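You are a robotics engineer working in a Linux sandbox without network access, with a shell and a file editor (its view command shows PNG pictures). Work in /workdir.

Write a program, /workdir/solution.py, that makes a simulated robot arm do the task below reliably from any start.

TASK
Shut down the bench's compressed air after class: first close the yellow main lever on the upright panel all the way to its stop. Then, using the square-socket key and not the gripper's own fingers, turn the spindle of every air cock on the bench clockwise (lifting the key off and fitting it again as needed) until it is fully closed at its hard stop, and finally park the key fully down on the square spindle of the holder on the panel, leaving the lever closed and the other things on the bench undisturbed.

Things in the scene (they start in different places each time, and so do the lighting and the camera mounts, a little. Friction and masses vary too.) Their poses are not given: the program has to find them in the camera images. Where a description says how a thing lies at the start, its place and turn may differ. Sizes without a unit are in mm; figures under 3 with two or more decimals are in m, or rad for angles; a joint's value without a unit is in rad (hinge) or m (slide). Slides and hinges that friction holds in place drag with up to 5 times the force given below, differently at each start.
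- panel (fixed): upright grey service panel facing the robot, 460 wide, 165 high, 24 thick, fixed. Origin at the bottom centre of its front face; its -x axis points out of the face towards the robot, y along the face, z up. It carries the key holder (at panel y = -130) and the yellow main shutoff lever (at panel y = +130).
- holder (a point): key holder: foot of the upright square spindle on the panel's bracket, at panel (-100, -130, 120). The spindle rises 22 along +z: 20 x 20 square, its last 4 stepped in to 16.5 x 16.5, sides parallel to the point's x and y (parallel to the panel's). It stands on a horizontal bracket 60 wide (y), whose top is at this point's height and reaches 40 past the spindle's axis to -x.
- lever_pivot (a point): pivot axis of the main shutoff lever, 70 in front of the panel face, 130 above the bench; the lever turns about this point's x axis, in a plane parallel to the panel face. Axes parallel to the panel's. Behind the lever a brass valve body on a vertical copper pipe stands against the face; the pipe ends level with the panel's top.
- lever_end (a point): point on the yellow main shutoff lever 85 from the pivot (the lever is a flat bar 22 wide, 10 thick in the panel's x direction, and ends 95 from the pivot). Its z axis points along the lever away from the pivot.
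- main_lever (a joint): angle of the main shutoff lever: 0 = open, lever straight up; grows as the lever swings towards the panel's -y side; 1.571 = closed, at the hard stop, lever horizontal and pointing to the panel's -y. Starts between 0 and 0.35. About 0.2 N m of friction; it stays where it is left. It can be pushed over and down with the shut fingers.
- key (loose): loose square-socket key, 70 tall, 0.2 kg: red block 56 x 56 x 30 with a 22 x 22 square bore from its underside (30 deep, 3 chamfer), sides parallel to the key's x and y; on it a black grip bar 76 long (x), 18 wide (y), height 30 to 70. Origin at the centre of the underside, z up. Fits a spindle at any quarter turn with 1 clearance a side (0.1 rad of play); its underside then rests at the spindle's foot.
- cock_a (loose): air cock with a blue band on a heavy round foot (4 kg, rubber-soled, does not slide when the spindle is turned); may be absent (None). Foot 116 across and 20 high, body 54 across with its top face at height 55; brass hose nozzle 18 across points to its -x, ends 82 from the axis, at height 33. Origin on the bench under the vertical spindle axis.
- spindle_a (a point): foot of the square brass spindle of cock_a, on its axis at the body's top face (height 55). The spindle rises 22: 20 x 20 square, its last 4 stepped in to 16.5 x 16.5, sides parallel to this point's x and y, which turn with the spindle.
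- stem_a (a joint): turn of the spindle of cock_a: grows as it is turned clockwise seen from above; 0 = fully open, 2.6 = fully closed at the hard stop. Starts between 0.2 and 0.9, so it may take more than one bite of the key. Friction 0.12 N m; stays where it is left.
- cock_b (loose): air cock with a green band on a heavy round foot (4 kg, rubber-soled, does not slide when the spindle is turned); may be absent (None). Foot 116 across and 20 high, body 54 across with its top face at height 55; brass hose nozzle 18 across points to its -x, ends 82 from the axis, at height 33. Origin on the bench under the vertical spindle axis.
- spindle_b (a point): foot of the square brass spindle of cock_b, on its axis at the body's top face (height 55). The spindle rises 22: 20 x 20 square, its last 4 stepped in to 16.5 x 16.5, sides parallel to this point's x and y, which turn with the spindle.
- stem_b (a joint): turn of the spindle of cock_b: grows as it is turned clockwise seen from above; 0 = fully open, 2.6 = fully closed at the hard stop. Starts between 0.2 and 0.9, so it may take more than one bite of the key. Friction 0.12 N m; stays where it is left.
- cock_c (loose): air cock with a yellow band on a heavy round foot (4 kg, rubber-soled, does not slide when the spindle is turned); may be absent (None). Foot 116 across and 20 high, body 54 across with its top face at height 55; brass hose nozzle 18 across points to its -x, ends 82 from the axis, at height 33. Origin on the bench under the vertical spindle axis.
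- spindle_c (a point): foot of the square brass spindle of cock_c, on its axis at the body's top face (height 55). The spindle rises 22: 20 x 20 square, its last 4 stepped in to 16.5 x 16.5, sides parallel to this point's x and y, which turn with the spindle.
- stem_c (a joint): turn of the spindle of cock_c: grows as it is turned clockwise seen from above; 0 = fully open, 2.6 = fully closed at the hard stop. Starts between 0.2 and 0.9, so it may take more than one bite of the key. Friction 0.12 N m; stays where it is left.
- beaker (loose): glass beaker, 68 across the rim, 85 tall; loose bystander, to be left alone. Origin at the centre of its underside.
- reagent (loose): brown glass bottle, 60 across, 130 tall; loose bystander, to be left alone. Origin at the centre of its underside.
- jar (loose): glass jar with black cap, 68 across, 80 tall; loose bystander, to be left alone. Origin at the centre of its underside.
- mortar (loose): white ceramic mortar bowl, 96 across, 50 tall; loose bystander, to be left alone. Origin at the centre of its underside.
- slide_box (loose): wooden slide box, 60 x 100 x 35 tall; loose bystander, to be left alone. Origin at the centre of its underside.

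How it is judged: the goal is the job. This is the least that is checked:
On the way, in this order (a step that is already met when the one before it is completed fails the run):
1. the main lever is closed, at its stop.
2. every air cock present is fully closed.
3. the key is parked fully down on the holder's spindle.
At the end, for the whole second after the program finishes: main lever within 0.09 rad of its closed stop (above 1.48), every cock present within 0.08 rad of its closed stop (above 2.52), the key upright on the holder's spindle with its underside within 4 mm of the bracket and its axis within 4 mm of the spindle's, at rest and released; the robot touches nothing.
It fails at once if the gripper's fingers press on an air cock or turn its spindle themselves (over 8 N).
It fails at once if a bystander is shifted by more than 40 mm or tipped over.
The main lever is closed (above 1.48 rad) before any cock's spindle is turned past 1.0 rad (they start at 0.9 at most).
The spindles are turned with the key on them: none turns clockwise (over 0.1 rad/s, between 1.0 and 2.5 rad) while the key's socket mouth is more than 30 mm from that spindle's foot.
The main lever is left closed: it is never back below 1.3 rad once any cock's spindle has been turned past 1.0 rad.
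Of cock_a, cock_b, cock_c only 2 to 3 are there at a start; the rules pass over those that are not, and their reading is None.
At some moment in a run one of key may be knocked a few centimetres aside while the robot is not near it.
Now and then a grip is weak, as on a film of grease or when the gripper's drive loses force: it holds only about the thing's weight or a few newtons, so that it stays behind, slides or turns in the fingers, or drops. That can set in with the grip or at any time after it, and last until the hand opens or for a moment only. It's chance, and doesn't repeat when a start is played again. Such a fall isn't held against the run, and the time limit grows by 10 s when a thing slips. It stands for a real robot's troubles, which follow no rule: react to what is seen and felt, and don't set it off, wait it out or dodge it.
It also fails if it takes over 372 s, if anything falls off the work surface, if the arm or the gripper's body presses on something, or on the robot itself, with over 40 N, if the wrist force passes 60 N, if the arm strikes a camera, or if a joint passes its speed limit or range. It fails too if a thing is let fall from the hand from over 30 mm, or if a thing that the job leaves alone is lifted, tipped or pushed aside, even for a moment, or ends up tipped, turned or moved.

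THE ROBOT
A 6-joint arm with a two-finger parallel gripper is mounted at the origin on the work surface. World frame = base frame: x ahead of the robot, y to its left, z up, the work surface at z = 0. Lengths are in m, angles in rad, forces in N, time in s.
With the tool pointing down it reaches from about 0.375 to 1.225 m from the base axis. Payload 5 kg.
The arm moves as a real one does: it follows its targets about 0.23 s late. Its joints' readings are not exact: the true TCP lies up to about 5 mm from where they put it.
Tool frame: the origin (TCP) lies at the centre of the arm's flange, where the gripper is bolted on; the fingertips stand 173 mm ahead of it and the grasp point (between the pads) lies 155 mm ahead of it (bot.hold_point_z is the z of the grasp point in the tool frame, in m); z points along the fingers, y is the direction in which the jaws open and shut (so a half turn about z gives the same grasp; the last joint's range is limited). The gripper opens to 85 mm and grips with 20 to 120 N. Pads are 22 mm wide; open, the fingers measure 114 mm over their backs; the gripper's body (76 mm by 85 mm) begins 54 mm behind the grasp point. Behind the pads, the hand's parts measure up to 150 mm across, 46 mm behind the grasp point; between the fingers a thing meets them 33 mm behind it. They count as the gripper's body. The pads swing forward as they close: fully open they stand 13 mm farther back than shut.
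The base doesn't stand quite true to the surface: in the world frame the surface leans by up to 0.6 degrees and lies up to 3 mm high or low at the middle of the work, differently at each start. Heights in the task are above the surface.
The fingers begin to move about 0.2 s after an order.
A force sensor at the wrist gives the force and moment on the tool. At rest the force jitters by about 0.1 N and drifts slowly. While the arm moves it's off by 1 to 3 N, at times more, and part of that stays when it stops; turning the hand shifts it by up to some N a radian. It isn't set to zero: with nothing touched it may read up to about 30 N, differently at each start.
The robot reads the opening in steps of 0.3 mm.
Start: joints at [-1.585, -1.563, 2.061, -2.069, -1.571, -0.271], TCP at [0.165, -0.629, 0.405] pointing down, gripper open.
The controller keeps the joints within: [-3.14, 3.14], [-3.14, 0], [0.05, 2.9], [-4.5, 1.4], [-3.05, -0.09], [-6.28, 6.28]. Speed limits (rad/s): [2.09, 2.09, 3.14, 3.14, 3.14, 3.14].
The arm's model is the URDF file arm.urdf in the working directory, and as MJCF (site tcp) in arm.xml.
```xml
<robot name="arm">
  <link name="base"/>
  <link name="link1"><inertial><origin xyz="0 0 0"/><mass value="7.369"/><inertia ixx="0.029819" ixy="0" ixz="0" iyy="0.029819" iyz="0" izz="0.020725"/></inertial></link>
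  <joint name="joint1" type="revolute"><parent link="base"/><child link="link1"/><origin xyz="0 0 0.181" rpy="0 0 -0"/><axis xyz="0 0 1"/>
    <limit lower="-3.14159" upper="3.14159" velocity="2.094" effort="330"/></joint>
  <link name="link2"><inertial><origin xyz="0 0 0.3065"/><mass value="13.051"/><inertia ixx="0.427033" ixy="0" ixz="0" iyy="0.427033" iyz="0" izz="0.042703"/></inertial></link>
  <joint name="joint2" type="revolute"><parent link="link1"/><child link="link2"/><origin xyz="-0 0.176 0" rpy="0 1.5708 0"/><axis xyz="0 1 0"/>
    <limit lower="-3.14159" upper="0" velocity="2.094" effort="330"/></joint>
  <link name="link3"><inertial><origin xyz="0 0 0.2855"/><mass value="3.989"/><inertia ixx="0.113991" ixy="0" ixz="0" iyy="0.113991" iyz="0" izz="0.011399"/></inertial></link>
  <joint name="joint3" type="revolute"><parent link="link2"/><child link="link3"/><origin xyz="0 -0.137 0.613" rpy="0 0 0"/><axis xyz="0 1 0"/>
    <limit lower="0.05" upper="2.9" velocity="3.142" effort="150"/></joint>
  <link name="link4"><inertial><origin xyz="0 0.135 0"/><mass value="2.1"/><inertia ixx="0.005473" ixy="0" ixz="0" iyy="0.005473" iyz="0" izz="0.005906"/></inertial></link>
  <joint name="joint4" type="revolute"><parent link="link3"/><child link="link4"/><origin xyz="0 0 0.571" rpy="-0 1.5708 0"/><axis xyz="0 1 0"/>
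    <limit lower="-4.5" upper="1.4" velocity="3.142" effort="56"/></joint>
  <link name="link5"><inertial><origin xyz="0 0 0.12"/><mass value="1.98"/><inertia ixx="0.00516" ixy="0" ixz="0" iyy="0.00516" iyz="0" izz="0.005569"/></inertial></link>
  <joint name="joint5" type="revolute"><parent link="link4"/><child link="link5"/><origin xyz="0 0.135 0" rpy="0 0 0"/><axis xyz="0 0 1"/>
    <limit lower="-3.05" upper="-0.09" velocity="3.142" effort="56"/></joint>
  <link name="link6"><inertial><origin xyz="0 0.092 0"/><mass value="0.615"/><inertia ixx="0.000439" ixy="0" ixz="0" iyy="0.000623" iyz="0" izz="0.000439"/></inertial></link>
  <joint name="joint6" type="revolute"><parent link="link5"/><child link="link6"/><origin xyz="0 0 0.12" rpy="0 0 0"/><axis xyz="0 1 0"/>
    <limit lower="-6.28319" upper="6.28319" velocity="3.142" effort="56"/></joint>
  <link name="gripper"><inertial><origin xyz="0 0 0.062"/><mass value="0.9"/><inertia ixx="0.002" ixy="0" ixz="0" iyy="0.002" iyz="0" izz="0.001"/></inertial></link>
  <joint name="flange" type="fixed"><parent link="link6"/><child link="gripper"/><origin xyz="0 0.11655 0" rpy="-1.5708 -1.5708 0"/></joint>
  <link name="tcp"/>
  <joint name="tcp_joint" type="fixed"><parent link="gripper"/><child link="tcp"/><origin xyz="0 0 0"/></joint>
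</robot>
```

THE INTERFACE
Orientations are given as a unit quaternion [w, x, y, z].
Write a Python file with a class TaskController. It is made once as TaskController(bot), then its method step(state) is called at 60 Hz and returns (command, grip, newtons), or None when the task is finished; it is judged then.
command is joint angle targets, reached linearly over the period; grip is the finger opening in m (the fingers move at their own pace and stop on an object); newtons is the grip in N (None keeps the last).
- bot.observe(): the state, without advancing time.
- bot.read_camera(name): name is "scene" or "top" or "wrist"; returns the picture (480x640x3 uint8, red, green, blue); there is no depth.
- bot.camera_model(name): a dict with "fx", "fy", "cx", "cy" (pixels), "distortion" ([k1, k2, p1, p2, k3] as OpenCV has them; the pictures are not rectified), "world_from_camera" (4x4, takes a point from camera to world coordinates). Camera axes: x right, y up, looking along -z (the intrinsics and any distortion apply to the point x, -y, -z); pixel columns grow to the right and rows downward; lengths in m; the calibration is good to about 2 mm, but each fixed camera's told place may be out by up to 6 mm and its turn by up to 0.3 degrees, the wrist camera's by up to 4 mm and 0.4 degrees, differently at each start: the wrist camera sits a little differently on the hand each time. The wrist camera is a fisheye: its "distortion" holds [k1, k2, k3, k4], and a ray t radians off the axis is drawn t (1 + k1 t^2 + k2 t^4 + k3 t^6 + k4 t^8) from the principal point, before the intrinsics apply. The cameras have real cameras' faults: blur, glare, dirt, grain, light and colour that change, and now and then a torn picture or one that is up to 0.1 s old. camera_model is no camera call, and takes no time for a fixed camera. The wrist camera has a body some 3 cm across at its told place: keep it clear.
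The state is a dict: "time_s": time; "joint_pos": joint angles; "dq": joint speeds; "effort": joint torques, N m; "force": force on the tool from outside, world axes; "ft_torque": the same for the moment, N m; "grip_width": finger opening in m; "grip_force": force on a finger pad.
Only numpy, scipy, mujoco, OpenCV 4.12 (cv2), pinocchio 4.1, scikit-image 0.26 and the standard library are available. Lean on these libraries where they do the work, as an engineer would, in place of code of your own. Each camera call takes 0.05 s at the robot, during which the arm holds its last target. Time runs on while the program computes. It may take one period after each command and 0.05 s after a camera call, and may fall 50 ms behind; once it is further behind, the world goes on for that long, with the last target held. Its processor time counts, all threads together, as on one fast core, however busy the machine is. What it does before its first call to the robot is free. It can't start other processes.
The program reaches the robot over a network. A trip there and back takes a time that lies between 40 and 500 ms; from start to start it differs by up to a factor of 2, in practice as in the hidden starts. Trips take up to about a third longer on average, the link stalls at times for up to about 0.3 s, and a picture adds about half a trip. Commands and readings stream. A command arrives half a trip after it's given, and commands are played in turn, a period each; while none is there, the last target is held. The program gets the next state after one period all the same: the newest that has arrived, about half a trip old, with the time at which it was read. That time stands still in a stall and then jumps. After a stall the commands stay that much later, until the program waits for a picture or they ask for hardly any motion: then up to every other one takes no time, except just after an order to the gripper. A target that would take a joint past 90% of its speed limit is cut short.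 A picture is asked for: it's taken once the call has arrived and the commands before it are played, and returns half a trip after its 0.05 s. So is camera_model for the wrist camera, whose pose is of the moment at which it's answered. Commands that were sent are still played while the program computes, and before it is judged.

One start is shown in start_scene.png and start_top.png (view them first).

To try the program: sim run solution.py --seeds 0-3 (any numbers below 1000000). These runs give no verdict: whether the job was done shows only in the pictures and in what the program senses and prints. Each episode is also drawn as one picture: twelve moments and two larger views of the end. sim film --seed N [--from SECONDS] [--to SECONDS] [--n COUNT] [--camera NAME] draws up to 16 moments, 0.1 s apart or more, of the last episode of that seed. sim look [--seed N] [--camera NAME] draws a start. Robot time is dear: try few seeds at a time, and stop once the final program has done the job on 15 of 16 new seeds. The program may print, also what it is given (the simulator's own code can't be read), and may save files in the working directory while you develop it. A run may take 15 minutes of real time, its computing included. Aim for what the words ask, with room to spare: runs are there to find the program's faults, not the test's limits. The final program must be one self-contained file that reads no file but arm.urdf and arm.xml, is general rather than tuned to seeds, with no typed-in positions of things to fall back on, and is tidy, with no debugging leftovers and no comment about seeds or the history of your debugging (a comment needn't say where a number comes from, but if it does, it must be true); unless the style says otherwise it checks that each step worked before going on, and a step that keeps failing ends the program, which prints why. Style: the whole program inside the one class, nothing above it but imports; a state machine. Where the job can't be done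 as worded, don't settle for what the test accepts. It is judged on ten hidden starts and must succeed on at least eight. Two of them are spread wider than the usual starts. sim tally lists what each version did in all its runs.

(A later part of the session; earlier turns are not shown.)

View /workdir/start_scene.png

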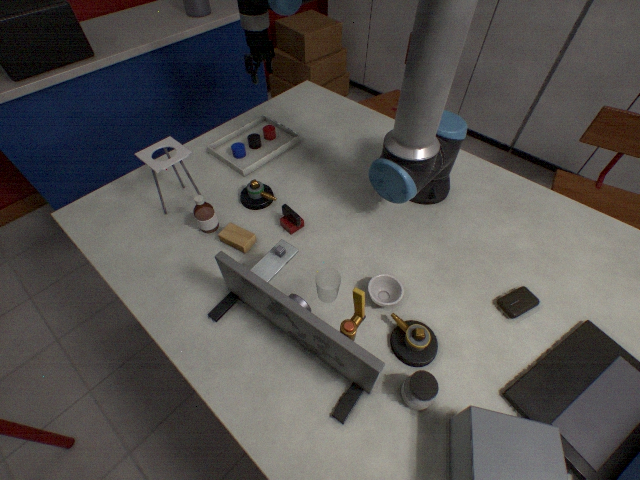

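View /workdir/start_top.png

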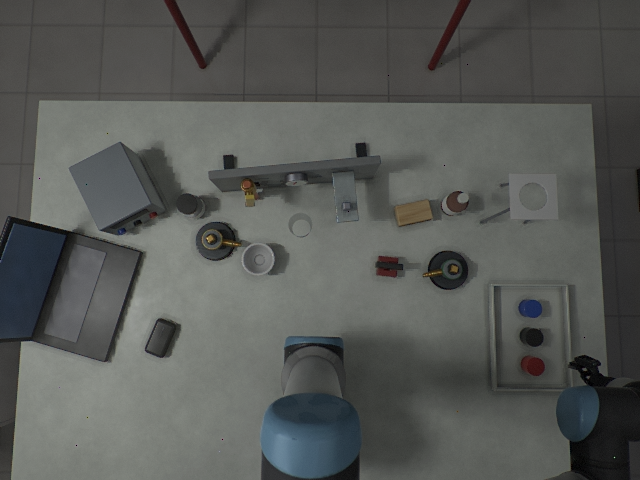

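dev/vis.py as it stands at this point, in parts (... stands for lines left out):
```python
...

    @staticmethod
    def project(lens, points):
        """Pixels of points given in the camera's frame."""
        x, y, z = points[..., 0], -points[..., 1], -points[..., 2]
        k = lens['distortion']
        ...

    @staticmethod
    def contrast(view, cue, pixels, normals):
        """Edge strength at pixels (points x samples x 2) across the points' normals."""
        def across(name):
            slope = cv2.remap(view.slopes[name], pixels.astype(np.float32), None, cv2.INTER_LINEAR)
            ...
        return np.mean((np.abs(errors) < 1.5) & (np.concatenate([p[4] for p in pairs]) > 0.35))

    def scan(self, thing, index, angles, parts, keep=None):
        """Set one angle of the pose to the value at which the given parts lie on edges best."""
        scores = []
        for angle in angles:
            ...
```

```bash
cd /workdir; cat > solution.py <<'E'
from types import SimpleNamespace as Record

import cv2
import mujoco
import numpy as np
from scipy.optimize import least_squares


class TaskController:
    """Closes the main lever, closes every air cock with the socket key and parks the key.

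    Each state is a generator: it yields once per control period and returns the next state.
    A pose is (x, y, z, yaw, tilt about x, tilt about y), plus a joint angle for things that are seen.
    The hand frame has its origin between the shut fingertips, z up the fingers and x towards the camera.
    The arm is commanded by the pose of its work frame: the hand frame, or the key's while it is held.
    """

    DT = 1 / 60
    QUARTER = np.pi / 2
    TIME_LIMIT = 365.0
    YAW_RANGE = (-5.0, 4.6)
    OPEN, AJAR, BAR_WIDTH = 0.085, 0.036, 0.018
    GRIP_FORCE = 100.0
    GRASP_HEIGHT = 0.052            # fingertips above the key's underside
    OVER_LEVER = 0.25               # height that clears the upright lever
    OVER_PANEL = 0.18               # height that clears everything once the lever is down
    SPINDLE_HEIGHT = 0.022
    COCK_SEAT = np.array([0.0, 0.0, 0.055])
    HOLDER_SEAT = np.array([-0.100, -0.130, 0.120])
    LEVER_PIVOT = np.array([-0.070, 0.130, 0.130])
    LEVER_STOP, STEM_STOP, PLAY = 1.571, 2.6, 0.1
    MOUNT_SPREAD = np.array([0.003, 0.003, 0.002, 0.006, 0.006, 0.015])
    MAP_CELL = 0.003
    TRIES = {'measure_panel': 4, 'close_lever': 3, 'measure_cocks': 2, 'find_key': 7, 'grasp_key': 6,
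             'fit_key': 6, 'turn_key': 6}

    def __init__(self, bot):
        cv2.setNumThreads(1)
        self.bot = bot
        self.model = mujoco.MjModel.from_xml_path('arm.xml')
        self.data = mujoco.MjData(self.model)
        self.flange_to_hand = self.frame((0, 0, 0.173), (np.pi, 0, 0))
        self.build_shapes()
        self.map_x, self.map_y = np.meshgrid(np.arange(0.15, 0.95, self.MAP_CELL),
                                             np.arange(-0.6, 0.6, self.MAP_CELL), indexing='ij')

        self.reading = bot.observe()
        self.joints = np.array(self.reading['joint_pos'])
        hand = self.hand_matrix(self.joints)
        self.hand_to_work = np.eye(4)
        self.pose = self.pose_of(hand, self.joints[0] - self.joints[5])
        self.opening, self.holding = self.OPEN, False
        self.wrench = self.zero = np.r_[self.reading['force'], self.reading['ft_torque']]
        self.wrist_lens = bot.camera_model('wrist')
        self.told_mount = np.linalg.inv(hand) @ self.wrist_lens['world_from_camera']
        self.mount_error = np.zeros(6)

        self.panel, self.key, self.target, self.bite = None, None, None, None
        self.panel_leads, self.cock_leads, self.key_leads, self.cocks = [], [], [], []
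        self.tries = {}
        self.state, self.task = 'survey', self.survey()

    # ------------------------------------------------------------------ state machine

    def step(self, state):
        self.reading = state
        self.wrench = self.wrench + 0.3 * (np.r_[state['force'], state['ft_torque']] - self.wrench)
        if self.holding and state['grip_width'] < self.BAR_WIDTH / 2:
            self.holding = False
            self.enter(self.report('the key has left the fingers', 'let_go'))
        if state['time_s'] > self.TIME_LIMIT:
            self.enter(self.report('out of time', None))
        while self.state is not None:
            try:
                next(self.task)
                return self.joints, self.opening, self.GRIP_FORCE
            except StopIteration as finished:
                self.enter(finished.value)
        return None

    def enter(self, name):
        self.tries[name] = self.tries.get(name, 0) + 1
        if self.tries[name] > self.TRIES.get(name, np.inf):
            name = self.report(f'giving up: {name} keeps failing', None)
        self.state, self.task = name, name and getattr(self, name)()

    def report(self, message, next_state):
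        print(f"[{self.reading['time_s']:5.1f} s] {self.state}: {message}")
        return next_state

    # ------------------------------------------------------------------ states

    def survey(self):
        """Rough places of the panel, the cocks and the key from the top camera."""
        view = self.fixed_view('top')
        self.panel_leads = self.spot_panel(view)
        self.cock_leads = self.spot_cocks(view)
        self.key_leads = self.spot_key(view)
        yield from self.move(z=self.OVER_LEVER)
        return 'measure_panel'

    def measure_panel(self):
        """Fit the panel and the lever in wrist pictures; this also calibrates the camera's mount."""
        _, x, y, yaw = self.panel_leads.pop(0)
        panel = self.thing(self.panel_shape, [x, y, 0, yaw, 0, 0, 0.17], [0.03, 0.03, 0.005, 0.05, 0.007, 0.007, 0.3])
        for spot, turn in (((-0.10, -0.13, 0), 2.6), ((-0.13, 0.0, 0), 1.3), ((-0.14, 0.10, 0), 0.0)):
            x, y, _ = self.apply(self.pose_matrix(panel.guess), np.array(spot))
            yield from self.travel(x, y, self.OVER_LEVER, yaw + turn)
            panel.views.append((yield from self.look()))
        self.mount_error = np.zeros(6)
        self.fit([panel], [(36, 5), (9, 4)])
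        self.scan(panel, 6, np.arange(-0.05, 1.65, 0.05), self.panel_shape[-1:])
        self.fit([panel], [(6, 4), (0, 3), (0, 2)], calibrate=True)
        if self.support(panel) < 0.55:
            return self.report('no panel here', 'measure_panel')
        self.panel = panel
        return self.report(f'lever at {panel.pose[6]:.2f} rad', 'close_lever')

    def close_lever(self):
        """Push the lever round its arc with the shut fingertips until the stop is felt."""
        panel, radius, half_bar, half_pad = self.panel, 0.075, 0.011, 0.011

        def fingertips(angle):
            c, s = np.cos(angle), np.sin(angle)
            point = self.LEVER_PIVOT + (0, half_bar * c - radius * s + half_pad, half_bar * s + radius * c)
            return self.apply(self.pose_matrix(panel.pose), point)

        self.opening = 0.0
        angle = min(panel.pose[6], self.LEVER_STOP) - 0.25
        x, y, z = fingertips(angle)
        yield from self.travel(x, y, self.OVER_LEVER, panel.pose[3] + self.QUARTER)
        yield from self.tare()
        if not (yield from self.move(z=z, speed=0.06, limit=10)):
            yield from self.move(z=self.OVER_LEVER)
            return self.report('the way down to the lever is blocked', 'close_lever')
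        drag, felt = [], False
        while angle < self.LEVER_STOP + 0.15 and not felt:
            push = np.linalg.norm(self.load[:3])
            to_go = self.LEVER_STOP - 0.10 - angle
            if to_go > -0.02 or not drag:
                drag.append(push)
            felt = push > min(np.median(drag[-60:]) + 7, 30) if to_go < 0 else push > 35
            angle += np.clip(1.5 * to_go, 0.035, 0.4) * self.DT
            self.command(np.r_[fingertips(angle), self.pose[3:]])
            yield
        yield from self.move(*fingertips(angle - 0.25))
        yield from self.move(z=self.OVER_LEVER)

        x, y, _ = self.apply(self.pose_matrix(panel.pose), np.array([-0.14, 0.06, 0]))
        self.opening = self.OPEN
        yield from self.travel(x, y, self.OVER_LEVER, panel.pose[3] + 2.4)
        lever = self.thing(self.panel_shape, panel.pose, [0.001] * 3 + [0.002] * 3 + [0.3])
        lever.views.append((yield from self.look()))
        self.scan(lever, 6, np.arange(-0.05, 1.7, 0.05), self.panel_shape[-1:])
        self.fit([lever], [(0, 3), (0, 2)])
        panel.pose[6] = lever.pose[6]
        if not felt or angle < self.LEVER_STOP - 0.1 or lever.pose[6] < self.LEVER_STOP - 0.15:
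            return self.report(f'not at the stop (seen at {lever.pose[6]:.2f} rad)', 'close_lever')
        self.cock_leads += self.spot_cocks(lever.views[0])
        return self.report(f'stop felt at {angle:.2f} rad, lever seen at {lever.pose[6]:.2f} rad', 'measure_cocks')

    def measure_cocks(self):
        """Check each lead from above and measure the cocks and the holder from all round."""
        for view in self.panel.views:
            self.cock_leads += self.spot_cocks(view)
        visited = []
        while len(self.cocks) < 3:
            leads = [lead for lead in self.cock_leads if lead[0] > 0.42
                     and all(np.hypot(*(lead[1:3] - place)) > 0.08 for place in visited)]
            if not leads:
                break
            lead = max(leads, key=lambda lead: min(lead[0], 0.7) - 0.1 * np.hypot(*(lead[1:3] - self.pose[:2])))
            visited.append(lead[1:3])
            cock = yield from self.measure_cock(*lead[1:3])
            if cock is not None:
                self.cocks.append(cock)
                self.cock_leads += self.spot_cocks(cock.views[0]) + self.spot_cocks(cock.views[-1])
        if len(self.cocks) < 2:
            return self.report('fewer than two air cocks found', None)

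        holder = self.thing(self.panel_shape[1:-1], self.panel.pose, [0.005] * 3 + [0.01, 0.002, 0.002, 0])
        x, y, _ = self.apply(self.pose_matrix(holder.pose), self.HOLDER_SEAT)
        yield from self.look_round(holder, x, y, self.OVER_PANEL, self.panel.pose[3] + self.QUARTER)
        self.fit([holder], [(6, 3)])
        self.panel.pose[6] = self.panel.guess[6] = self.LEVER_STOP
        self.panel.shape = self.panel_shape[:-1]
        self.fit([self.panel, holder, *self.cocks], [(0, 3), (0, 2)], calibrate=True)
        if self.support(holder) < 0.4:
            return self.report('the holder is not where the panel puts it', None)
        self.holder = holder
        self.obstacles = self.placed(self.panel_boxes, self.pose_matrix(self.panel.pose))
        return self.report('stems at ' + ', '.join(f'{c.pose[6]:.2f}' for c in self.cocks) + ' rad', 'find_key')

    def measure_cock(self, x, y):
        cock = self.thing(self.cock_shape[:3], [x, y, self.bench, 0, 0, 0, 0], [0.02, 0.02, 0.005, 0, 0.005, 0.005, 0])
        yield from self.travel(x, y, self.OVER_PANEL, self.pose[3])
        cock.others = self.fixtures()
        cock.views.append((yield from self.look()))
        self.fit([cock], [(24, 4), (0, 3)])
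        if self.support(cock) < 0.5:
            return None
        turn = -np.sign(self.pose[3] + 1e-9) * 2 * np.pi / 3
        for _ in range(2):
            yield from self.move(yaw=self.pose[3] + turn)
            cock.views.append((yield from self.look()))
        self.fit([cock], [(6, 4), (0, 3)])
        cock.shape = self.cock_shape
        self.scan(cock, 3, np.arange(0, 2 * np.pi, 0.1), self.cock_shape[3:5])
        cock.spread[3] = 0.2
        self.fit([cock], [(0, 3)])
        self.scan(cock, 6, np.arange(-0.25, 1.33, 0.05), self.cock_shape[5:])
        cock.spread[6] = 0.2
        self.fit([cock], [(0, 3), (0, 2)])
        cock.closed = False
        return cock if self.support(cock) > 0.5 else None

    def find_key(self):
        """Look down on the best lead and fit the key there."""
        if not self.key_leads:
            self.key_leads = self.spot_key(self.fixed_view('top'))
        _, x, y, yaw = self.key_leads.pop(0)
        self.opening = self.OPEN
        yield from self.travel(x, y, self.OVER_PANEL, yaw, np.pi)
        view = yield from self.look()
        key = self.recognise_key(view, x, y)
        if key is None:
            return self.report('no key here', 'find_key')
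        self.key = key
        return 'grasp_key'

    def grasp_key(self):
        """Take the key by its grip bar, with a second look just before going down."""
        key = self.key
        yaw = max((key.pose[3], key.pose[3] + np.pi), key=lambda yaw: self.grasp_merit(key.pose[:3], yaw))
        yield from self.travel(*key.pose[:2], self.OVER_PANEL + max(key.pose[2] - 0.09, 0), yaw)
        key.views.append((yield from self.look()))
        self.fit([key], [(6, 4), (0, 3), (0, 2)])
        if self.support(key) < 0.5:
            self.key_leads = [np.r_[1, key.pose[[0, 1, 3]]]]
            return self.report('the key has moved', 'find_key')
        x, y, z = key.pose[:3]
        self.opening = self.AJAR
        yield from self.move(x, y, yaw=self.nearest_turn(key.pose[3], np.pi))
        yield from self.tare()
        if not ((yield from self.move(z=z + 0.08, speed=0.15, limit=10))
                and (yield from self.move(z=z + self.GRASP_HEIGHT, speed=0.03, limit=8))):
            return self.report('touched something on the way down', 'let_go')
        yield from self.settle()
        yield from self.set_fingers(0.0)
        if abs(self.reading['grip_width'] - self.BAR_WIDTH) > 0.004:
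            return self.report('the fingers did not close on the bar', 'let_go')
        self.holding = True
        self.set_work_frame(self.frame((0, 0, -self.GRASP_HEIGHT)))
        yield from self.move(z=z + 0.03, speed=0.04)
        if not (yield from self.check_grip()):
            yield from self.move(z=z + 0.001, speed=0.03, limit=8)
            return self.report('the key did not come up with the hand', 'let_go')
        return self.report('holding the key', 'fit_key')

    def fit_key(self):
        """Carry the key to the next open cock, or else to the holder, and seat it on the spindle."""
        open_cocks = [cock for cock in self.cocks if not cock.closed]
        if open_cocks:
            self.target = min(open_cocks, key=lambda cock: np.hypot(*(cock.pose[:2] - self.pose[:2])))
            seat = self.apply(self.pose_matrix(self.target.pose), self.COCK_SEAT)
            self.bite = self.plan_bite(self.target, seat)
            if self.bite is None:
                return self.report('no room to turn the key on a cock this close to the panel', None)
        else:
            self.target = None
            seat = self.apply(self.pose_matrix(self.holder.pose), self.HOLDER_SEAT)
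            self.bite = Record(yaw=self.nearest_turn(self.holder.pose[3] + self.QUARTER, np.pi), way_in=np.zeros(2))
        x, y = seat[:2] + self.bite.way_in
        yield from self.travel(x, y, self.OVER_PANEL, self.bite.yaw, None)
        if not (yield from self.check_grip()):
            return self.report('the key has shifted in the fingers', 'let_go')
        hover = seat[2] + self.SPINDLE_HEIGHT + 0.005
        yield from self.move(z=hover, speed=0.12, tilt=(0, 0))
        yield from self.move(*seat[:2])
        yield from self.tare()
        if not (yield from self.press_on(seat[2])):
            yield from self.move(z=hover, speed=0.03)
            return self.report('the key did not go down on the spindle', 'fit_key')
        return self.report('key seated', 'turn_key' if open_cocks else 'release_key')

    def turn_key(self):
        """Turn clockwise, yielding to side forces, to the end of the bite or until the stop is felt."""
        cock, start = self.target, self.pose[3]
        stop_yaw = start - (self.STEM_STOP - cock.pose[6]) - self.PLAY
        end_yaw = stop_yaw - 0.25 if self.bite.last else start - self.bite.turn - self.PLAY
        yield from self.move(z=self.pose[2] + 0.0015, speed=0.02)
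        drag, felt, rate = [], False, 0.0
        while self.pose[3] > end_yaw and not felt:
            to_go = self.pose[3] - (stop_yaw + 0.12 if self.bite.last else end_yaw)
            torque, side = self.load[5], np.hypot(*self.load[:2])
            if to_go > 0 or not drag:
                drag.append(torque)
            felt = torque > (np.median(drag[-60:]) + 0.4 if to_go < 0 else 1.5)
            wanted = np.clip(1.5 * to_go, 0.08, 0.6) * np.clip((25 - side) / 15, 0.1, 1)
            rate = min(wanted, rate + 0.4 * self.DT)
            self.command(self.pose + self.DT * np.r_[self.give_way(), 0, -rate, 0, 0])
            yield
        turned = start - self.measured_pose()[3] - self.PLAY
        cock.pose[6] += turned
        cock.closed = felt and abs(cock.pose[6] - self.STEM_STOP) < 0.2
        self.report(f'stem at {cock.pose[6]:.2f} rad' + (', stop felt' if felt else ''), None)
        yield from self.move(yaw=start - turned - 0.02, turn_speed=0.4)
        return 'lift_key'

    def lift_key(self):
        """Draw the key off the spindle and check in a picture how far the spindle has turned."""
        cock = self.target
        hover = cock.pose[2] + self.COCK_SEAT[2] + self.SPINDLE_HEIGHT + 0.005
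        while self.pose[2] < hover:
            speed = 0.025 * np.clip((15 + self.load[2]) / 10, 0.05, 1)
            self.command(self.pose + self.DT * np.r_[self.give_way(), speed, 0, 0, 0])
            yield
        yield from self.move(*(self.pose[:2] + self.bite.way_out))
        yield from self.move(z=self.OVER_PANEL)
        x, y = cock.pose[:2] - 0.05 * np.array([np.cos(self.pose[3]), np.sin(self.pose[3])])
        yield from self.move(x, y)
        seen = self.thing(self.cock_shape, cock.pose, [0.001] * 3 + [0.005] * 3 + [0.2])
        seen.others = self.fixtures()
        seen.views.append((yield from self.look()))
        self.scan(seen, 6, cock.pose[6] + np.arange(-1.2, 0.35, 0.05), self.cock_shape[5:])
        self.fit([seen], [(0, 3), (0, 2)])
        if cock.closed:
            self.tries.clear()
        return self.report(f'stem seen at {seen.pose[6]:.2f} rad', 'fit_key')

    def release_key(self):
        """Let go on the holder, withdraw and check in a picture that the key is parked."""
        yield from self.withdraw()
        seat = self.apply(self.pose_matrix(self.holder.pose), self.HOLDER_SEAT)
        key = self.thing(self.key_shape, [*seat, self.pose[3], 0, 0, 0], [0.005, 0.005, 0.01, 0.1, 0.02, 0.02, 0])
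        key.views.append((yield from self.look()))
        self.fit([key], [(9, 4), (0, 3), (0, 2)])
        error = key.pose[:3] - seat
        if self.support(key) < 0.5 or np.abs(error).max() > 0.005:
            self.key_leads = [np.r_[1, key.pose[[0, 1, 3]]]]
            return self.report(f'the key is not parked {error}', 'find_key')
        return self.report(f'all closed and the key is parked {error}', None)

    def let_go(self):
        """Open the hand, withdraw and take up the search for the key from where it was."""
        self.key_leads = [np.r_[1, self.measured_pose()[[0, 1, 3]]]]
        yield from self.withdraw()
        return 'find_key'

    # ------------------------------------------------------------------ handling the key

    def withdraw(self):
        self.holding = False
        self.set_work_frame(np.eye(4))
        yield from self.set_fingers(self.AJAR)
        yield from self.move(z=self.pose[2] + 0.03, speed=0.06)
        yield from self.move(z=max(self.pose[2] + 0.02, self.OVER_PANEL), tilt=(0, 0))
        yield from self.set_fingers(self.OPEN)

    def check_grip(self):
        """Measure where the key sits in the fingers and adopt that as the work frame."""
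        view = yield from self.look()
        view.hand = np.eye(4)
        key = self.thing(self.key_shape, [*self.pose_of(self.hand_to_work, 0), 0],
                         [0.004, 0.001, 0.004, 0.01, 0.01, 0.05, 0])
        view.held = None
        key.views.append(view)
        self.fit([key], [(9, 4), (0, 3), (0, 2)])
        self.report(f'grip {key.pose.round(4)} {self.support(key):.2f}', None)
        return self.support(key) > 0.4

    def give_way(self):
        """Sideways velocity that relieves the side force."""
        force = self.load[:2]
        size = np.linalg.norm(force) + 1e-9
        return force / size * np.clip((size - 2.0) * 1e-4, 0, 0.003)

    def press_on(self, seat_height):
        """Lower the key over the spindle until it bears; True if it is then fully down."""
        pressed, deadline = 0, self.now + 20
        while pressed < 0.5 / self.DT and self.now < deadline and self.pose[2] > seat_height - 0.007:
            above = self.pose[2] - seat_height
            free_speed = 0.010 if 0.005 < above < 0.014 else 0.003
            speed = free_speed * np.clip((8 - self.load[2]) / 6, -0.5, 1)
            pressed = pressed + 1 if self.load[2] > 6 else 0
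            self.command(self.pose + self.DT * np.r_[self.give_way(), -speed, 0, 0, 0])
            yield
        self.report(f'above {self.pose[2] - seat_height:.4f}', None)
        return pressed > 0 and self.pose[2] < seat_height + 0.007

    # ------------------------------------------------------------------ clearance

    @property
    def bench(self):
        return self.panel.pose[2]

    def fixtures(self):
        """The panel's parts as solids that can hide things."""
        return [(part, self.part_matrix(part, self.panel.pose)) for part in self.panel_shape]

    @staticmethod
    def placed(limits, T):
        """Boxes given as rows (x0, x1, y0, y1, z0, z1) in frame T, as centres, half sizes and axes."""
        limits = np.reshape(limits, (-1, 3, 2))
        return limits.mean(2) @ T[:3, :3].T + T[:3, 3], np.diff(limits)[..., 0] / 2, T[:3, :3]

    def clearance(self, boxes, T):
        """Lower bound on the gap between boxes in frame T and the panel's fixtures (separating axes)."""
        centres, halves, axes = self.placed(boxes, T)
        fixed_centres, fixed_halves, fixed_axes = self.obstacles
        directions = np.c_[axes, fixed_axes]
        apart = np.abs((centres[:, None] - fixed_centres) @ directions)
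        extent = (halves @ np.abs(axes.T @ directions))[:, None] + fixed_halves @ np.abs(fixed_axes.T @ directions)
        return (apart - extent).max(2).min()

    def hand_boxes(self, width):
        """Fingers, their links, knuckles, body and camera in the hand frame."""
        half, back = width / 2, 0.013 * (width / self.OPEN) ** 2
        rows = [(0.011, half + 0.0145, back, 0.06), (0.02, half + 0.033, back + 0.038, 0.1),
                (0.015, max(0.068, half + 0.033), 0.068, 0.13), (0.038, 0.043, 0.072, 0.173)]
        x, y, z = self.told_mount[:3, 3]
        return np.array([(-a, a, -b, b, z0, z1) for a, b, z0, z1 in rows]
                        + [(x - 0.02, x + 0.02, y - 0.02, y + 0.02, z - 0.02, z + 0.02)])

    @staticmethod
    def swept_up(boxes, rise):
        return boxes + np.array([0, 0, 0, 0, 0, rise])

    def grasp_merit(self, place, yaw):
        """Enough room for the hand comes first, then a camera turned towards the robot."""
        T = self.frame(place + (0, 0, self.GRASP_HEIGHT), (0, 0, yaw))
        room = self.clearance(self.swept_up(self.hand_boxes(self.AJAR), 0.2), T)
        return min(room, 0.015) - 0.001 * np.cos(yaw - np.arctan2(place[1], place[0]))

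    def plan_bite(self, cock, seat):
        """First of the fewest bites that close the cock without the key or the hand meeting the panel."""
        per_quarter = 32
        step = self.QUARTER / per_quarter
        lift = np.array([0, 0, 0, 0, 1, 1]) * -self.hand_to_work[2, 3]
        boxes = np.r_[self.key_boxes, self.hand_boxes(self.BAR_WIDTH) + lift]
        yaws = cock.pose[3] - cock.pose[6] - step * np.arange(4 * per_quarter)
        hover = self.SPINDLE_HEIGHT + 0.005
        offsets = np.array([(0, 0)] + [(r * np.cos(a), r * np.sin(a)) for r in (0.01, 0.02)
                                       for a in np.arange(8) * np.pi / 4])

        def room(yaw, rise, offset=(0, 0), height=0.0):
            return self.clearance(self.swept_up(boxes, rise), self.frame(seat + (*offset, height), (0, 0, yaw)))

        def way_in(index, margin):
            yaw = yaws[index % len(yaws)]
            if room(yaw, hover) > margin:
                return next((o for o in offsets if room(yaw, 0.2, o, hover) > margin), None)
            return None

        seated = np.array([room(yaw, 0.002) for yaw in yaws])
        goal = max(round((self.STEM_STOP - cock.pose[6]) / step), 0)
        for margin in (0.012, 0.006, 0.003, 0.0015):
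            ways = {}
            plans = {0: None}
            frontier = [0]
            while frontier:
                done = frontier.pop(0)
                fits = sorted(range(done, done + len(yaws), per_quarter),
                              key=lambda i: abs(self.fitting_turn(yaws[i % len(yaws)]) - self.pose[3]))
                for first in fits:
                    for steps in range(goal - done, -1, -1):
                        last = done + steps == goal
                        if done + steps in plans and not last:
                            continue
                        if seated.take(range(first, first + steps + (5 if last else 3)), mode='wrap').min() < margin:
                            continue
                        ends = [i % len(yaws) for i in (first, first + steps)]
                        ways.update({i: way_in(i, margin) for i in ends if i not in ways})
                        if any(ways[i] is None for i in ends):
                            continue
                        bite = plans[done] or Record(yaw=self.fitting_turn(yaws[ends[0]]), turn=steps * step,
                                                     last=last, way_in=ways[ends[0]], way_out=ways[ends[1]])
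                        if last:
                            return bite
                        plans[done + steps] = bite
                        frontier.append(done + steps)
        return None

    def fitting_turn(self, yaw):
        """The equal yaw from which the last joint can turn through a whole bite."""
        return self.nearest_turn(yaw, 2 * np.pi, self.YAW_RANGE[0] + self.STEM_STOP + 0.2)

    # ------------------------------------------------------------------ motion

    @property
    def now(self):
        return self.reading['time_s']

    @property
    def load(self):
        return self.wrench - self.zero

    def hand_matrix(self, joints):
        self.data.qpos[:] = joints
        mujoco.mj_kinematics(self.model, self.data)
        T = np.eye(4)
        T[:3, :3], T[:3, 3] = self.data.site_xmat[0].reshape(3, 3), self.data.site_xpos[0]
        return T @ self.flange_to_hand

    def measured_pose(self):
        return self.pose_of(self.hand_matrix(self.reading['joint_pos']) @ self.hand_to_work, self.pose[3])

    def set_work_frame(self, hand_to_work):
        self.pose = self.pose_of(self.hand_matrix(self.joints) @ hand_to_work, self.pose[3])
        self.hand_to_work = hand_to_work

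    def command(self, pose):
        """Put the work frame's target at a pose close to the last one."""
        self.pose = pose
        goal = self.pose_matrix(pose) @ np.linalg.inv(self.hand_to_work)
        jacobian = np.zeros((6, 6))
        for _ in range(2):
            hand = self.hand_matrix(self.joints)
            mujoco.mj_comPos(self.model, self.data)
            mujoco.mj_jac(self.model, self.data, jacobian[:3], jacobian[3:], hand[:3, 3].copy(), self.model.nbody - 1)
            turn = goal[:3, :3] @ hand[:3, :3].T
            turn = (turn - turn.T)[(2, 0, 1), (1, 2, 0)] / 2
            self.joints = self.joints + np.linalg.solve(jacobian, np.r_[goal[:3, 3] - hand[:3, 3], turn])

    def nearest_turn(self, yaw, period, lowest=None):
        """The yaw, give or take whole periods, that is in range and closest to the present one."""
        options = yaw + period * np.arange(-12, 13)
        options = options[(options >= (lowest or self.YAW_RANGE[0])) & (options <= self.YAW_RANGE[1])]
        return options[np.argmin(np.abs(options - self.pose[3]))]

    def move(self, x=None, y=None, z=None, yaw=None, tilt=(None, None), speed=0.3, turn_speed=2.0, limit=np.inf):
        """Smooth straight move; it stops short and returns False if the load passes the limit."""
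        start = self.pose
        change = np.array([0 if goal is None else goal - at for goal, at in zip((x, y, z, yaw, *tilt), start)])
        length, angle = np.linalg.norm(change[:3]), np.linalg.norm(change[3:])
        duration = max(1.5 * length / speed, 1.5 * angle / turn_speed, np.sqrt(6 * length / 1.0), np.sqrt(angle))
        count = int(duration / self.DT) + 1
        for i in range(1, count + 1):
            if np.linalg.norm(self.load[:3]) > limit:
                self.command(self.measured_pose())
                return False
            self.command(start + change * (i / count) ** 2 * (3 - 2 * i / count))
            yield
        return True

    def travel(self, x, y, z, yaw, period=2 * np.pi):
        """Go across at a safe height, round the robot's base if the straight line is too near it."""
        yaw = self.nearest_turn(yaw, period) if period else yaw
        yield from self.move(z=max(z, self.pose[2]))
        middle = (self.pose[:2] + (x, y)) / 2
        if np.linalg.norm(middle) < min(0.33, np.hypot(x, y) - 0.03):
            yield from self.move(*(middle * 0.4 / np.linalg.norm(middle)), yaw=(yaw + self.pose[3]) / 2)
        yield from self.move(x, y, yaw=yaw)
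        yield from self.move(z=z)

    def settle(self):
        for _ in range(round(1.2 / self.DT)):
            yield
            if np.abs(self.reading['joint_pos'] - self.joints).max() < 4e-4:
                break

    def tare(self):
        yield from self.settle()
        samples = []
        for _ in range(12):
            yield
            samples.append(self.wrench)
        self.zero = np.mean(samples, axis=0)

    def set_fingers(self, opening):
        """Order an opening and wait until the fingers have reached it or stand on something."""
        self.opening, widths = opening, []
        while len(widths) < 0.9 / self.DT or (np.ptp(widths[-20:]) > 0.0007 and len(widths) < 3 / self.DT):
            widths.append(self.reading['grip_width'])
            if abs(widths[-1] - opening) < 0.002:
                break
            yield

    def look(self):
        yield from self.settle()
        picture = self.bot.read_camera('wrist')
        yield
        view = self.make_view(picture, self.wrist_lens)
        view.hand, view.width = self.hand_matrix(self.reading['joint_pos']), self.reading['grip_width']
        view.held = self.hand_to_work if self.holding else None
        return view

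    def look_round(self, thing, x, y, z, yaw):
        """Two views of a thing from opposite sides."""
        yield from self.travel(x, y, z, yaw, np.pi)
        thing.views.append((yield from self.look()))
        yield from self.move(yaw=self.pose[3] - np.sign(self.pose[3] + 1e-9) * np.pi)
        thing.views.append((yield from self.look()))

    # ------------------------------------------------------------------ geometry

    @staticmethod
    def frame(position=(0, 0, 0), rotvec=(0, 0, 0)):
        T = np.eye(4)
        T[:3, :3] = cv2.Rodrigues(np.array(rotvec, float))[0]
        T[:3, 3] = position
        return T

    @staticmethod
    def apply(T, points):
        return points @ T[:3, :3].T + T[:3, 3]

    def pose_matrix(self, pose):
        return self.frame(pose[:3], (0, 0, pose[3])) @ self.frame(rotvec=(pose[4], pose[5], 0))

    def pose_of(self, T, near_yaw):
        R = T[:3, :3]
        yaw = np.arctan2(R[1, 0] - R[0, 1], R[0, 0] + R[1, 1])
        yaw += 2 * np.pi * np.round((near_yaw - yaw) / (2 * np.pi))
        tilt = cv2.Rodrigues(self.frame(rotvec=(0, 0, -yaw))[:3, :3] @ R)[0].ravel()
        return np.r_[T[:3, 3], yaw, tilt[:2]]

    def prism(self, outline, z0, z1, cue, place=None, joint=None):
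        """Convex solid on an anticlockwise outline; cue names the picture channel that shows its rim."""
        n = len(outline)
        i, j = np.arange(n), np.roll(np.arange(n), -1)
        place = np.eye(4) if place is None else place
        corners = self.apply(place, np.r_[np.c_[outline, np.full(n, z0)], np.c_[outline, np.full(n, z1)]])
        side = outline[j] - outline[i]
        side /= np.linalg.norm(side, axis=1, keepdims=True)
        normals = np.r_[np.c_[side[:, 1], -side[:, 0], np.zeros(n)], [[0, 0, -1], [0, 0, 1]]] @ place[:3, :3].T
        offsets = np.sum(normals * corners[np.r_[i, 0, n]], axis=1)
        starts, ends = corners[np.r_[i, i + n, j]], corners[np.r_[j, j + n, j + n]]
        faces = np.c_[np.r_[i, i, i], np.r_[np.full(n, n), np.full(n, n + 1), j]]
        lengths = np.linalg.norm(ends - starts, axis=1)
        counts = np.clip(np.round(lengths / 0.003), 1, 60).astype(int)
        edge = np.repeat(np.arange(3 * n), counts)
        along = np.concatenate([(np.arange(c) + 1) / (c + 1) for c in counts])[:, None]
        return Record(normals=normals, offsets=offsets, faces=faces[edge], cue=cue, joint=joint,
                      points=starts[edge] + along * (ends - starts)[edge],
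                      tangents=((ends - starts) / lengths[:, None])[edge], middle=corners.mean(0))

    def box(self, x0, x1, y0, y1, z0, z1, cue=None, joint=None):
        return self.prism(np.array([[x0, y0], [x1, y0], [x1, y1], [x0, y1]]), z0, z1, cue, joint=joint)

    def cylinder(self, radius, z0, z1, cue=None, place=None, sides=48):
        angles = np.arange(sides) * 2 * np.pi / sides
        return self.prism(radius * np.c_[np.cos(angles), np.sin(angles)], z0, z1, cue, place)

    def square_spindle(self, x, y, z, cue, joint=None):
        return [self.box(x - h, x + h, y - h, y + h, z + z0, z + z1, cue, joint)
                for h, z0, z1 in ((0.010, 0.0, 0.018), (0.00825, 0.018, self.SPINDLE_HEIGHT))]

    def build_shapes(self):
        """Solids as the cameras see them, and boxes for clearance. A joint is (origin, axis)."""
        along_nozzle = self.frame((0, 0, 0.033), (0, -np.pi / 2, 0))
        self.cock_shape = [self.cylinder(0.058, 0.0, 0.012, 'dark'),            # foot, up to its rounded edge
                           self.cylinder(0.0296, 0.047, 0.0545, 'colour'),      # band
                           self.cylinder(0.027, 0.020, 0.055, sides=16),
                           self.cylinder(0.009, 0.028, 0.062, 'brass', along_nozzle, 12),
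                           self.cylinder(0.0065, 0.062, 0.082, 'brass', along_nozzle, 12),
                           *self.square_spindle(*self.COCK_SEAT, 'brass', (np.zeros(3), np.array([0, 0, -1.0])))]
        self.key_boxes = np.array([(-0.028, 0.028, -0.028, 0.028, 0.0, 0.030),
                                   (-0.038, 0.038, -0.009, 0.009, 0.030, 0.070)])
        self.key_shape = [self.box(*self.key_boxes[0], 'red'), self.box(*self.key_boxes[1], 'any')]
        self.panel_boxes = np.array([(0.0, 0.024, -0.23, 0.23, 0.0, 0.165),             # plate
                                     (-0.14, 0.0, -0.16, -0.10, 0.108, 0.120),          # bracket
                                     (-0.11, -0.09, -0.14, -0.12, 0.120, 0.142),        # holder's spindle
                                     (-0.075, -0.065, 0.035, 0.145, 0.119, 0.141),      # closed lever
                                     (-0.078, -0.04, 0.116, 0.144, 0.116, 0.144),       # hub
                                     (-0.046, 0.0, 0.108, 0.152, 0.0, 0.165),           # valve and pipe
                                     (-0.025, 0.0, -0.035, 0.035, 0.07, 0.145)])        # gauge
        self.panel_shape = [self.box(*self.panel_boxes[0], 'any'), self.box(*self.panel_boxes[1], 'any'),
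                            *self.square_spindle(*self.HOLDER_SEAT, 'any'),
                            self.box(-0.005, 0.005, -0.011, 0.011, 0.02, 0.095, 'brass',
                                     (self.LEVER_PIVOT, np.array([1.0, 0, 0])))]

    def part_matrix(self, part, pose):
        T = self.pose_matrix(pose)
        return T if part.joint is None else T @ self.frame(part.joint[0], part.joint[1] * pose[6])

    @staticmethod
    def thing(shape, pose, spread):
        """A shape to be fitted: spread says how far each number of the pose may be from this guess."""
        pose = np.array(pose, float)
        return Record(shape=shape, pose=pose, guess=pose.copy(), spread=np.array(spread, float), views=[], others=[])

    # ------------------------------------------------------------------ pictures

    @staticmethod
    def project(lens, points):
        """Pixels of points given in the camera's frame."""
        x, y, z = points[..., 0], -points[..., 1], -points[..., 2]
        k = lens['distortion']
        if len(k) == 4:
            r = np.hypot(x, y) + 1e-12
            t = np.arctan2(r, z)
            t2 = t * t
            scale = t * (1 + t2 * (k[0] + t2 * (k[1] + t2 * (k[2] + t2 * k[3])))) / r
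            x, y = x * scale, y * scale
        else:
            x, y = x / z, y / z
            r2 = x * x + y * y
            radial = 1 + r2 * (k[0] + r2 * (k[1] + r2 * k[4]))
            x, y = (x * radial + 2 * k[2] * x * y + k[3] * (r2 + 2 * x * x),
                    y * radial + 2 * k[3] * x * y + k[2] * (r2 + 2 * y * y))
        return np.stack([lens['fx'] * x + lens['cx'], lens['fy'] * y + lens['cy']], -1)

    @staticmethod
    def make_view(picture, lens):
        """Balance the colours on the bench, which fills most of the picture, and take the slopes of each cue."""
        picture = picture.astype(np.float32)
        patch = picture[40:300:4, 100:540:4].reshape(-1, 3)
        bench = patch[patch.sum(1) >= np.median(patch.sum(1))]
        image = cv2.GaussianBlur(picture / np.maximum(np.median(bench, 0), 1), (0, 0), 0.7)
        r, g, b = cv2.split(image)
        grey = np.sqrt((r + g + b) / 3 + 0.02)
        cues = {'dark': -grey,
                'brass': 0.7 * (r - b) / (r + b + 0.3),
                'red': 0.7 * (r - np.maximum(g, b)) / (r + g + 0.3),
                'colour': 0.7 * (np.maximum(np.maximum(r, g), b) - np.minimum(np.minimum(r, g), b)) / (grey + 0.3)}
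        slopes = {name: cv2.merge([cv2.Sobel(cue, -1, 1, 0, scale=1 / 8), cv2.Sobel(cue, -1, 0, 1, scale=1 / 8)])
                  for name, cue in cues.items()}
        return Record(image=image, slopes=slopes, lens=lens, hand=None, screens=None)

    def fixed_view(self, name):
        return self.make_view(np.median([self.bot.read_camera(name) for _ in range(3)], 0), self.bot.camera_model(name))

    def camera_pose(self, view, mount=None):
        if view.hand is None:
            return view.lens['world_from_camera']
        mount = self.mount_error if mount is None else mount
        return view.hand @ self.told_mount @ self.frame(mount[:3], mount[3:])

    # ------------------------------------------------------------------ rough search on a map of the bench

    def plan_view(self, view, height):
        """Log colours of the picture laid out on a level plane."""
        points = np.stack([self.map_x, self.map_y, np.full_like(self.map_x, height)], -1)
        pixels = self.project(view.lens, self.apply(np.linalg.inv(self.camera_pose(view)), points))
        image = cv2.remap(view.image, pixels.astype(np.float32), None, cv2.INTER_LINEAR, borderMode=cv2.BORDER_REPLICATE)
        return np.log(image + 0.06)

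    @staticmethod
    def edge_directions(plan):
        grey = plan.mean(2)
        dx, dy = cv2.Sobel(grey, -1, 0, 1, scale=1 / 8), cv2.Sobel(grey, -1, 1, 0, scale=1 / 8)
        size = np.hypot(dx, dy) + 0.04
        return dx / size, dy / size

    @staticmethod
    def brassiness(plan):
        return np.clip((plan[..., 0] - plan[..., 2]) / 0.6, 0, 1)

    @staticmethod
    def redness(plan):
        r, g, b = cv2.split(plan)
        return np.clip((r - np.maximum(g, b) - np.abs(g - b)) / 0.3, 0, 1)

    def stencil(self, radius, yaw=0.0):
        """Coordinates of the cells round a point, along axes turned by yaw."""
        steps = np.arange(-round(radius / self.MAP_CELL), round(radius / self.MAP_CELL) + 1) * self.MAP_CELL
        x, y = np.meshgrid(steps, steps, indexing='ij')
        return np.cos(yaw) * x + np.sin(yaw) * y, np.cos(yaw) * y - np.sin(yaw) * x

    @staticmethod
    def mean_over(image, mask, factor=1.0):
        return cv2.filter2D(image.astype(np.float32), -1, (factor * mask / mask.sum()).astype(np.float32))

    def leads(self, scores, yaws, count, spacing):
        """The best separate peaks of one score map per yaw, as (score, x, y, yaw)."""
        best, which, found = np.max(scores, 0), np.argmax(scores, 0), []
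        for _ in range(count):
            i = np.unravel_index(best.argmax(), best.shape)
            found.append(np.array([best[i], self.map_x[i], self.map_y[i], yaws[which[i]]]))
            best[np.hypot(self.map_x - self.map_x[i], self.map_y - self.map_y[i]) < spacing] = -np.inf
        return found

    def spot_cocks(self, view):
        """A dark disc with brass in its middle."""
        x, y = self.stencil(0.07)
        r = np.hypot(x, y) + 1e-9
        rim = np.exp(-((r - 0.059) / 0.003) ** 2)
        dx, dy = self.edge_directions(self.plan_view(view, 0.01))
        disc = self.mean_over(dx, rim, x / r) + self.mean_over(dy, rim, y / r)
        brass = self.brassiness(self.plan_view(view, 0.07))
        middle = self.mean_over(brass, r < 0.01) - self.mean_over(brass, (r > 0.03) & (r < 0.055))
        return self.leads([np.clip(disc, 0, 1) * np.clip(2 * middle, 0, 1)], [0.0], 4, 0.1)

    def spot_key(self, view):
        """Two red strips with a dark bar between them."""
        red, top = self.redness(self.plan_view(view, 0.03)), self.plan_view(view, 0.07)
        bar = np.clip(-top.mean(2) / 0.7, 0, 1) * (1 - self.redness(top))
        yaws, scores = np.arange(18) * np.pi / 18, []
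        for yaw in yaws:
            x, y = np.abs(self.stencil(0.05, yaw))
            strips = (self.mean_over(red, (x < 0.028) & (y < 0.028) & (y > 0.011))
                      - self.mean_over(red, np.maximum(x, y) > 0.036))
            scores.append(strips * (0.1 + self.mean_over(bar, (x < 0.036) & (y < 0.008))))
        return self.leads(scores, yaws, 3, 0.08)

    def spot_panel(self, view):
        """The plate's back edge and ends, the bracket's edges, and the brass valve."""
        top = self.plan_view(view, 0.165)
        (tx, ty), (bx, by) = self.edge_directions(top), self.edge_directions(self.plan_view(view, 0.12))
        yaws, scores, line = np.arange(-0.6, 0.61, 0.03), [], 0.0025
        for yaw in yaws:
            (x, y), c, s = self.stencil(0.24, yaw), np.cos(yaw), np.sin(yaw)
            back = self.mean_over(tx * c + ty * s, (abs(x - 0.024) < line) & (abs(y) < 0.23))
            ends = self.mean_over(abs(ty * c - tx * s), (abs(abs(y) - 0.23) < line) & (abs(x - 0.012) < 0.012))
            sides = self.mean_over(abs(by * c - bx * s), (abs(abs(y + 0.13) - 0.03) < line) & (abs(x + 0.07) < 0.07))
            front = self.mean_over(abs(bx * c + by * s), (abs(x + 0.14) < line) & (abs(y + 0.13) < 0.03))
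            valve = self.mean_over(self.brassiness(top), np.hypot(x + 0.025, y - 0.13) < 0.014)
            scores.append((back + sides + (ends + front) / 2) * np.minimum(0.2 + 2 * valve, 1) + valve / 2)
        return self.leads(scores, yaws, self.TRIES['measure_panel'], 0.04)

    def recognise_key(self, view, x, y):
        """Fit the key near a place in a wrist view, whether it stands on the bench or on a spindle."""
        seats = [self.apply(self.pose_matrix(cock.pose), self.COCK_SEAT) for cock in self.cocks]
        seats.append(self.apply(self.pose_matrix(self.holder.pose), self.HOLDER_SEAT))
        places = [seat for seat in seats if np.hypot(seat[0] - x, seat[1] - y) < 0.04]
        places += [(*lead[1:3], self.bench) for lead in self.spot_key(view)
                   if lead[0] > 0.05 and np.hypot(lead[1] - x, lead[2] - y) < 0.15]
        keys = []
        for place in places:
            key = self.thing(self.key_shape, [*place, 0, 0, 0, 0], [0.02, 0.02, 0.004, 0.2, 0.01, 0.01, 0])
            key.views, key.others = [view], self.fixtures()
            self.scan(key, 3, np.arange(0, np.pi, 0.12), self.key_shape, 9)
            self.fit([key], [(9, 4), (0, 3), (0, 2)])
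            keys.append(key)
        best = max(keys, key=self.support, default=None)
        return best if best is not None and self.support(best) > 0.55 else None

    # ------------------------------------------------------------------ fitting outlines to edges

    def screens(self, view):
        """The hand and what it holds, as solids that can hide things in a wrist view."""
        if view.screens is None:
            half, back = view.width / 2, 0.013 * (view.width / self.OPEN) ** 2
            boxes = [(-0.04, 0.04, -0.08, 0.08, 0.093, 0.173)]
            for sign in (1, -1):
                boxes.append((-0.012, 0.012, *sorted((sign * half, sign * (half + 0.015))), back - 0.002, 0.08))
                boxes.append((-0.021, 0.021, *sorted((sign * half, sign * (half + 0.04))), back + 0.035, 0.1))
            view.screens = [(self.box(*limits), view.hand) for limits in boxes]
            if view.held is not None:
                view.screens += [(part, view.hand @ view.held) for part in self.key_shape]
        return view.screens

    def hidden_by(self, solid, T, points, eye):
        """Which points' lines of sight pass through the solid."""
        start, end = (points - T[:3, 3]) @ T[:3, :3], (eye - T[:3, 3]) @ T[:3, :3]
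        gap = solid.offsets - 0.0002 - start @ solid.normals.T
        rate = (end - start) @ solid.normals.T
        t = gap / np.where(np.abs(rate) < 1e-12, 1e-12, rate)
        return np.where(rate < 0, t, 0).max(1) < np.where(rate >= 0, t, 1).min(1)

    def outline(self, thing, view, parts=None):
        """Visible rim of each part: (part, points on it, pixels, outward normals in the picture)."""
        camera = self.camera_pose(view)
        eye, to_camera = camera[:3, 3], np.linalg.inv(camera)
        solids = [(part, self.part_matrix(part, thing.pose)) for part in parts or thing.shape]
        rims = []
        for part, T in solids:
            if part.cue is None:
                continue
            facing = part.normals @ ((eye - T[:3, 3]) @ T[:3, :3]) > part.offsets
            rim = facing[part.faces[:, 0]] != facing[part.faces[:, 1]]
            points = part.points[rim]
            nudged = np.stack([points, points + 1e-4 * part.tangents[rim], points + 1e-3 * (part.middle - points)])
            pixels, along, inward = self.project(view.lens, self.apply(to_camera @ T, nudged))
            normals = (along - pixels)[:, ::-1] * (1, -1)
            normals /= np.linalg.norm(normals, axis=1, keepdims=True) + 1e-12
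            normals *= np.sign(np.sum(normals * (pixels - inward), axis=1, keepdims=True))
            seen = np.hypot(*((pixels - (320, 240)) / (270, 230)).T) < 1
            for solid, S in solids + thing.others + self.screens(view):
                if solid is not part:
                    seen &= ~self.hidden_by(solid, S, self.apply(T, points), eye)
            if seen.any():
                rims.append((part, points[seen], pixels[seen], normals[seen]))
        return rims

    @staticmethod
    def contrast(view, cue, pixels, normals):
        """Edge strength at pixels (points x samples x 2) across the points' normals."""
        def across(name):
            slope = cv2.remap(view.slopes[name], pixels.astype(np.float32), None, cv2.INTER_LINEAR)
            return -(slope[..., 0] * normals[:, :1] + slope[..., 1] * normals[:, 1:])
        return np.hypot(across('dark'), across('red')) if cue == 'any' else np.maximum(across(cue), 0)

    def best_shift(self, view, rims, reach):
        """The shift in the picture that lays an outline on edges best, and its score from 0 to 1."""
        steps = np.arange(-reach, reach + 0.1, 1.5)
        shifts = np.stack(np.meshgrid(steps, steps), -1).reshape(-1, 2)
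        total, weight = np.zeros(len(shifts)), 1e-9
        for part, _, pixels, normals in rims:
            strength = self.contrast(view, part.cue, pixels[:, None] + shifts, normals)
            total += np.sqrt(len(pixels)) * np.mean(strength / (strength + 0.02), axis=0)
            weight += np.sqrt(len(pixels))
        return shifts[total.argmax()], total.max() / weight

    def scan(self, thing, index, angles, parts, reach=1.5):
        """Set one angle of the pose to the value at which the given parts lie on edges best."""
        scores = []
        for angle in angles:
            thing.pose[index] = angle
            scores.append(sum(self.best_shift(view, self.outline(thing, view, parts), reach)[1] for view in thing.views))
        thing.pose[index] = thing.guess[index] = angles[np.argmax(scores)]

    def match(self, thing, view, reach, band):
        """Pair rim points with edges within band pixels: (part, points, normals, edge places, weights)."""
        rims = self.outline(thing, view)
        shift = self.best_shift(view, rims, reach)[0] if reach else 0
        steps = np.arange(-band, band + 0.1, 0.25)
        pairs = []
        for part, points, pixels, normals in rims:
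            pixels = pixels + shift
            strength = self.contrast(view, part.cue, pixels[:, None] + steps[:, None] * normals[:, None], normals)
            strength = cv2.GaussianBlur(strength, (7, 1), 2)
            peaks, inner = np.zeros_like(strength), strength[:, 1:-1]
            peaks[:, 1:-1] = inner * ((inner >= strength[:, :-2]) & (inner > strength[:, 2:]))
            best = np.argmax(peaks * np.exp(-(steps / band) ** 2), axis=1)
            found = peaks[np.arange(len(best)), best]
            weights = np.where(found > 0.006, found / (found + 0.015), 0)
            pairs.append((part, points, normals, np.sum(pixels * normals, axis=1) + steps[best], weights))
        return pairs

    def misfit(self, pose, view, pairs, mount=None):
        """Distances in pixels from the rim points to their edges."""
        to_camera = np.linalg.inv(self.camera_pose(view, mount))
        points = np.concatenate([self.apply(to_camera @ self.part_matrix(p[0], pose), p[1]) for p in pairs])
        normals, places = (np.concatenate([p[i] for p in pairs]) for i in (2, 3))
        return np.sum(self.project(view.lens, points) * normals, axis=1) - places

    def fit(self, things, schedule, calibrate=False):
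        """Refine the things' poses, and the camera's mount if asked, in rounds of (reach, band) pixels."""
        spread = np.concatenate([thing.spread for thing in things] + [self.MOUNT_SPREAD * calibrate])
        prior = np.concatenate([thing.guess for thing in things] + [np.zeros(6)])
        values = np.concatenate([thing.pose for thing in things] + [self.mount_error])
        free = spread > 0
        for reach, band in schedule:
            sets = [(i, view, pairs) for i, thing in enumerate(things) for view in thing.views
                    if (pairs := self.match(thing, view, reach, band))]
            if not sets:
                return
            weights = np.concatenate([p[4] for _, _, pairs in sets for p in pairs])

            def residuals(x):
                values[free] = prior[free] + x * spread[free]
                errors = np.concatenate([self.misfit(values[7 * i:7 * i + 7], view, pairs, values[-6:])
                                         for i, view, pairs in sets])
                return np.r_[0.6 * weights * np.sign(errors) * np.sqrt(np.log1p((3 * errors / band) ** 2)), x]

            residuals(least_squares(residuals, (values - prior)[free] / spread[free], x_scale='jac', max_nfev=6).x)
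            for i, thing in enumerate(things):
                thing.pose = values[7 * i:7 * i + 7].copy()
            self.mount_error = values[-6:].copy()

    def support(self, thing):
        """Share of the thing's visible rim that lies on edges in its views."""
        hits = [(np.abs(self.misfit(thing.pose, view, pairs)) < 1.5) & (np.concatenate([p[4] for p in pairs]) > 0.35)
                for view in thing.views if (pairs := self.match(thing, view, 0, 3))]
        return np.sum(np.concatenate(hits)) / max(sum(map(len, hits)), 40) if hits else 0.0
E
cat > dev/run.py <<'E'
import pickle, time, traceback, numpy as np
_ns={}; exec(compile(open('solution.py').read(),'solution.py','exec'),_ns); Base=_ns['TaskController']
np.set_printoptions(precision=4,suppress=True,linewidth=200)
class TaskController(Base):
    def __init__(s,bot):
        s.log=[]; s.pics=[]; s.name=f'data/run_{time.time_ns()}.pkl'; print(s.name); super().__init__(bot)
    def make_view(s,p,l):
        v=Base.make_view(p,l); s.pics.append((s.state,s.now,p.astype('uint8'),v)); return v
    def step(s,st):
        try: r=super().step(st)
        except Exception: traceback.print_exc(); print(traceback.format_exc()); r=None
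        s.log.append((s.state,np.r_[st['time_s'],s.pose,s.measured_pose(),s.load,st['grip_width'],st['grip_force']]))
        if r is None:
            print('mount',s.mount_error,'panel',s.panel and s.panel.pose)
            pickle.dump(dict(log=s.log,pics=[(a,t,p,v.hand,getattr(v,'width',0),getattr(v,'held',None),v.lens) for a,t,p,v in s.pics],told=s.told_mount,mount=s.mount_error,panel=s.panel and s.panel.pose,cocks=[c.pose for c in s.cocks],holder=getattr(s,'holder',None) and s.holder.pose),open(s.name,'wb'))
        return r
E
cat > dev/pl.py <<'E'
import sys,pickle,numpy as np,cv2,glob
f=sys.argv[1]; d=pickle.load(open(f,'rb')); L=np.array([l[1] for l in d['log']]); t0,t1=float(sys.argv[2]),float(sys.argv[3]); n=int(sys.argv[4])
np.set_printoptions(precision=2,suppress=True,linewidth=220)
I=np.flatnonzero((L[:,0]>=t0)&(L[:,0]<=t1))[::n]; p0=L[I[0],1:4]*[1,1,0]
for i in I:
    r=L[i]; print(f"{r[0]:6.2f} {str(d['log'][i][0])[:6]:6} cmd",*[f'{x:7.2f}' for x in (r[1:4]-p0)*1e3],f'{r[4]:6.3f} meas',*[f'{x:7.2f}' for x in (r[7:10]-p0)*1e3],f'{r[10]:6.3f} F',*[f'{x:5.1f}' for x in r[13:16]],'T',*[f'{x:5.2f}' for x in r[16:19]],f'w {r[19]*1e3:.1f} {r[20]:.0f}')
E
sim run dev/run.py --seeds 0
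```

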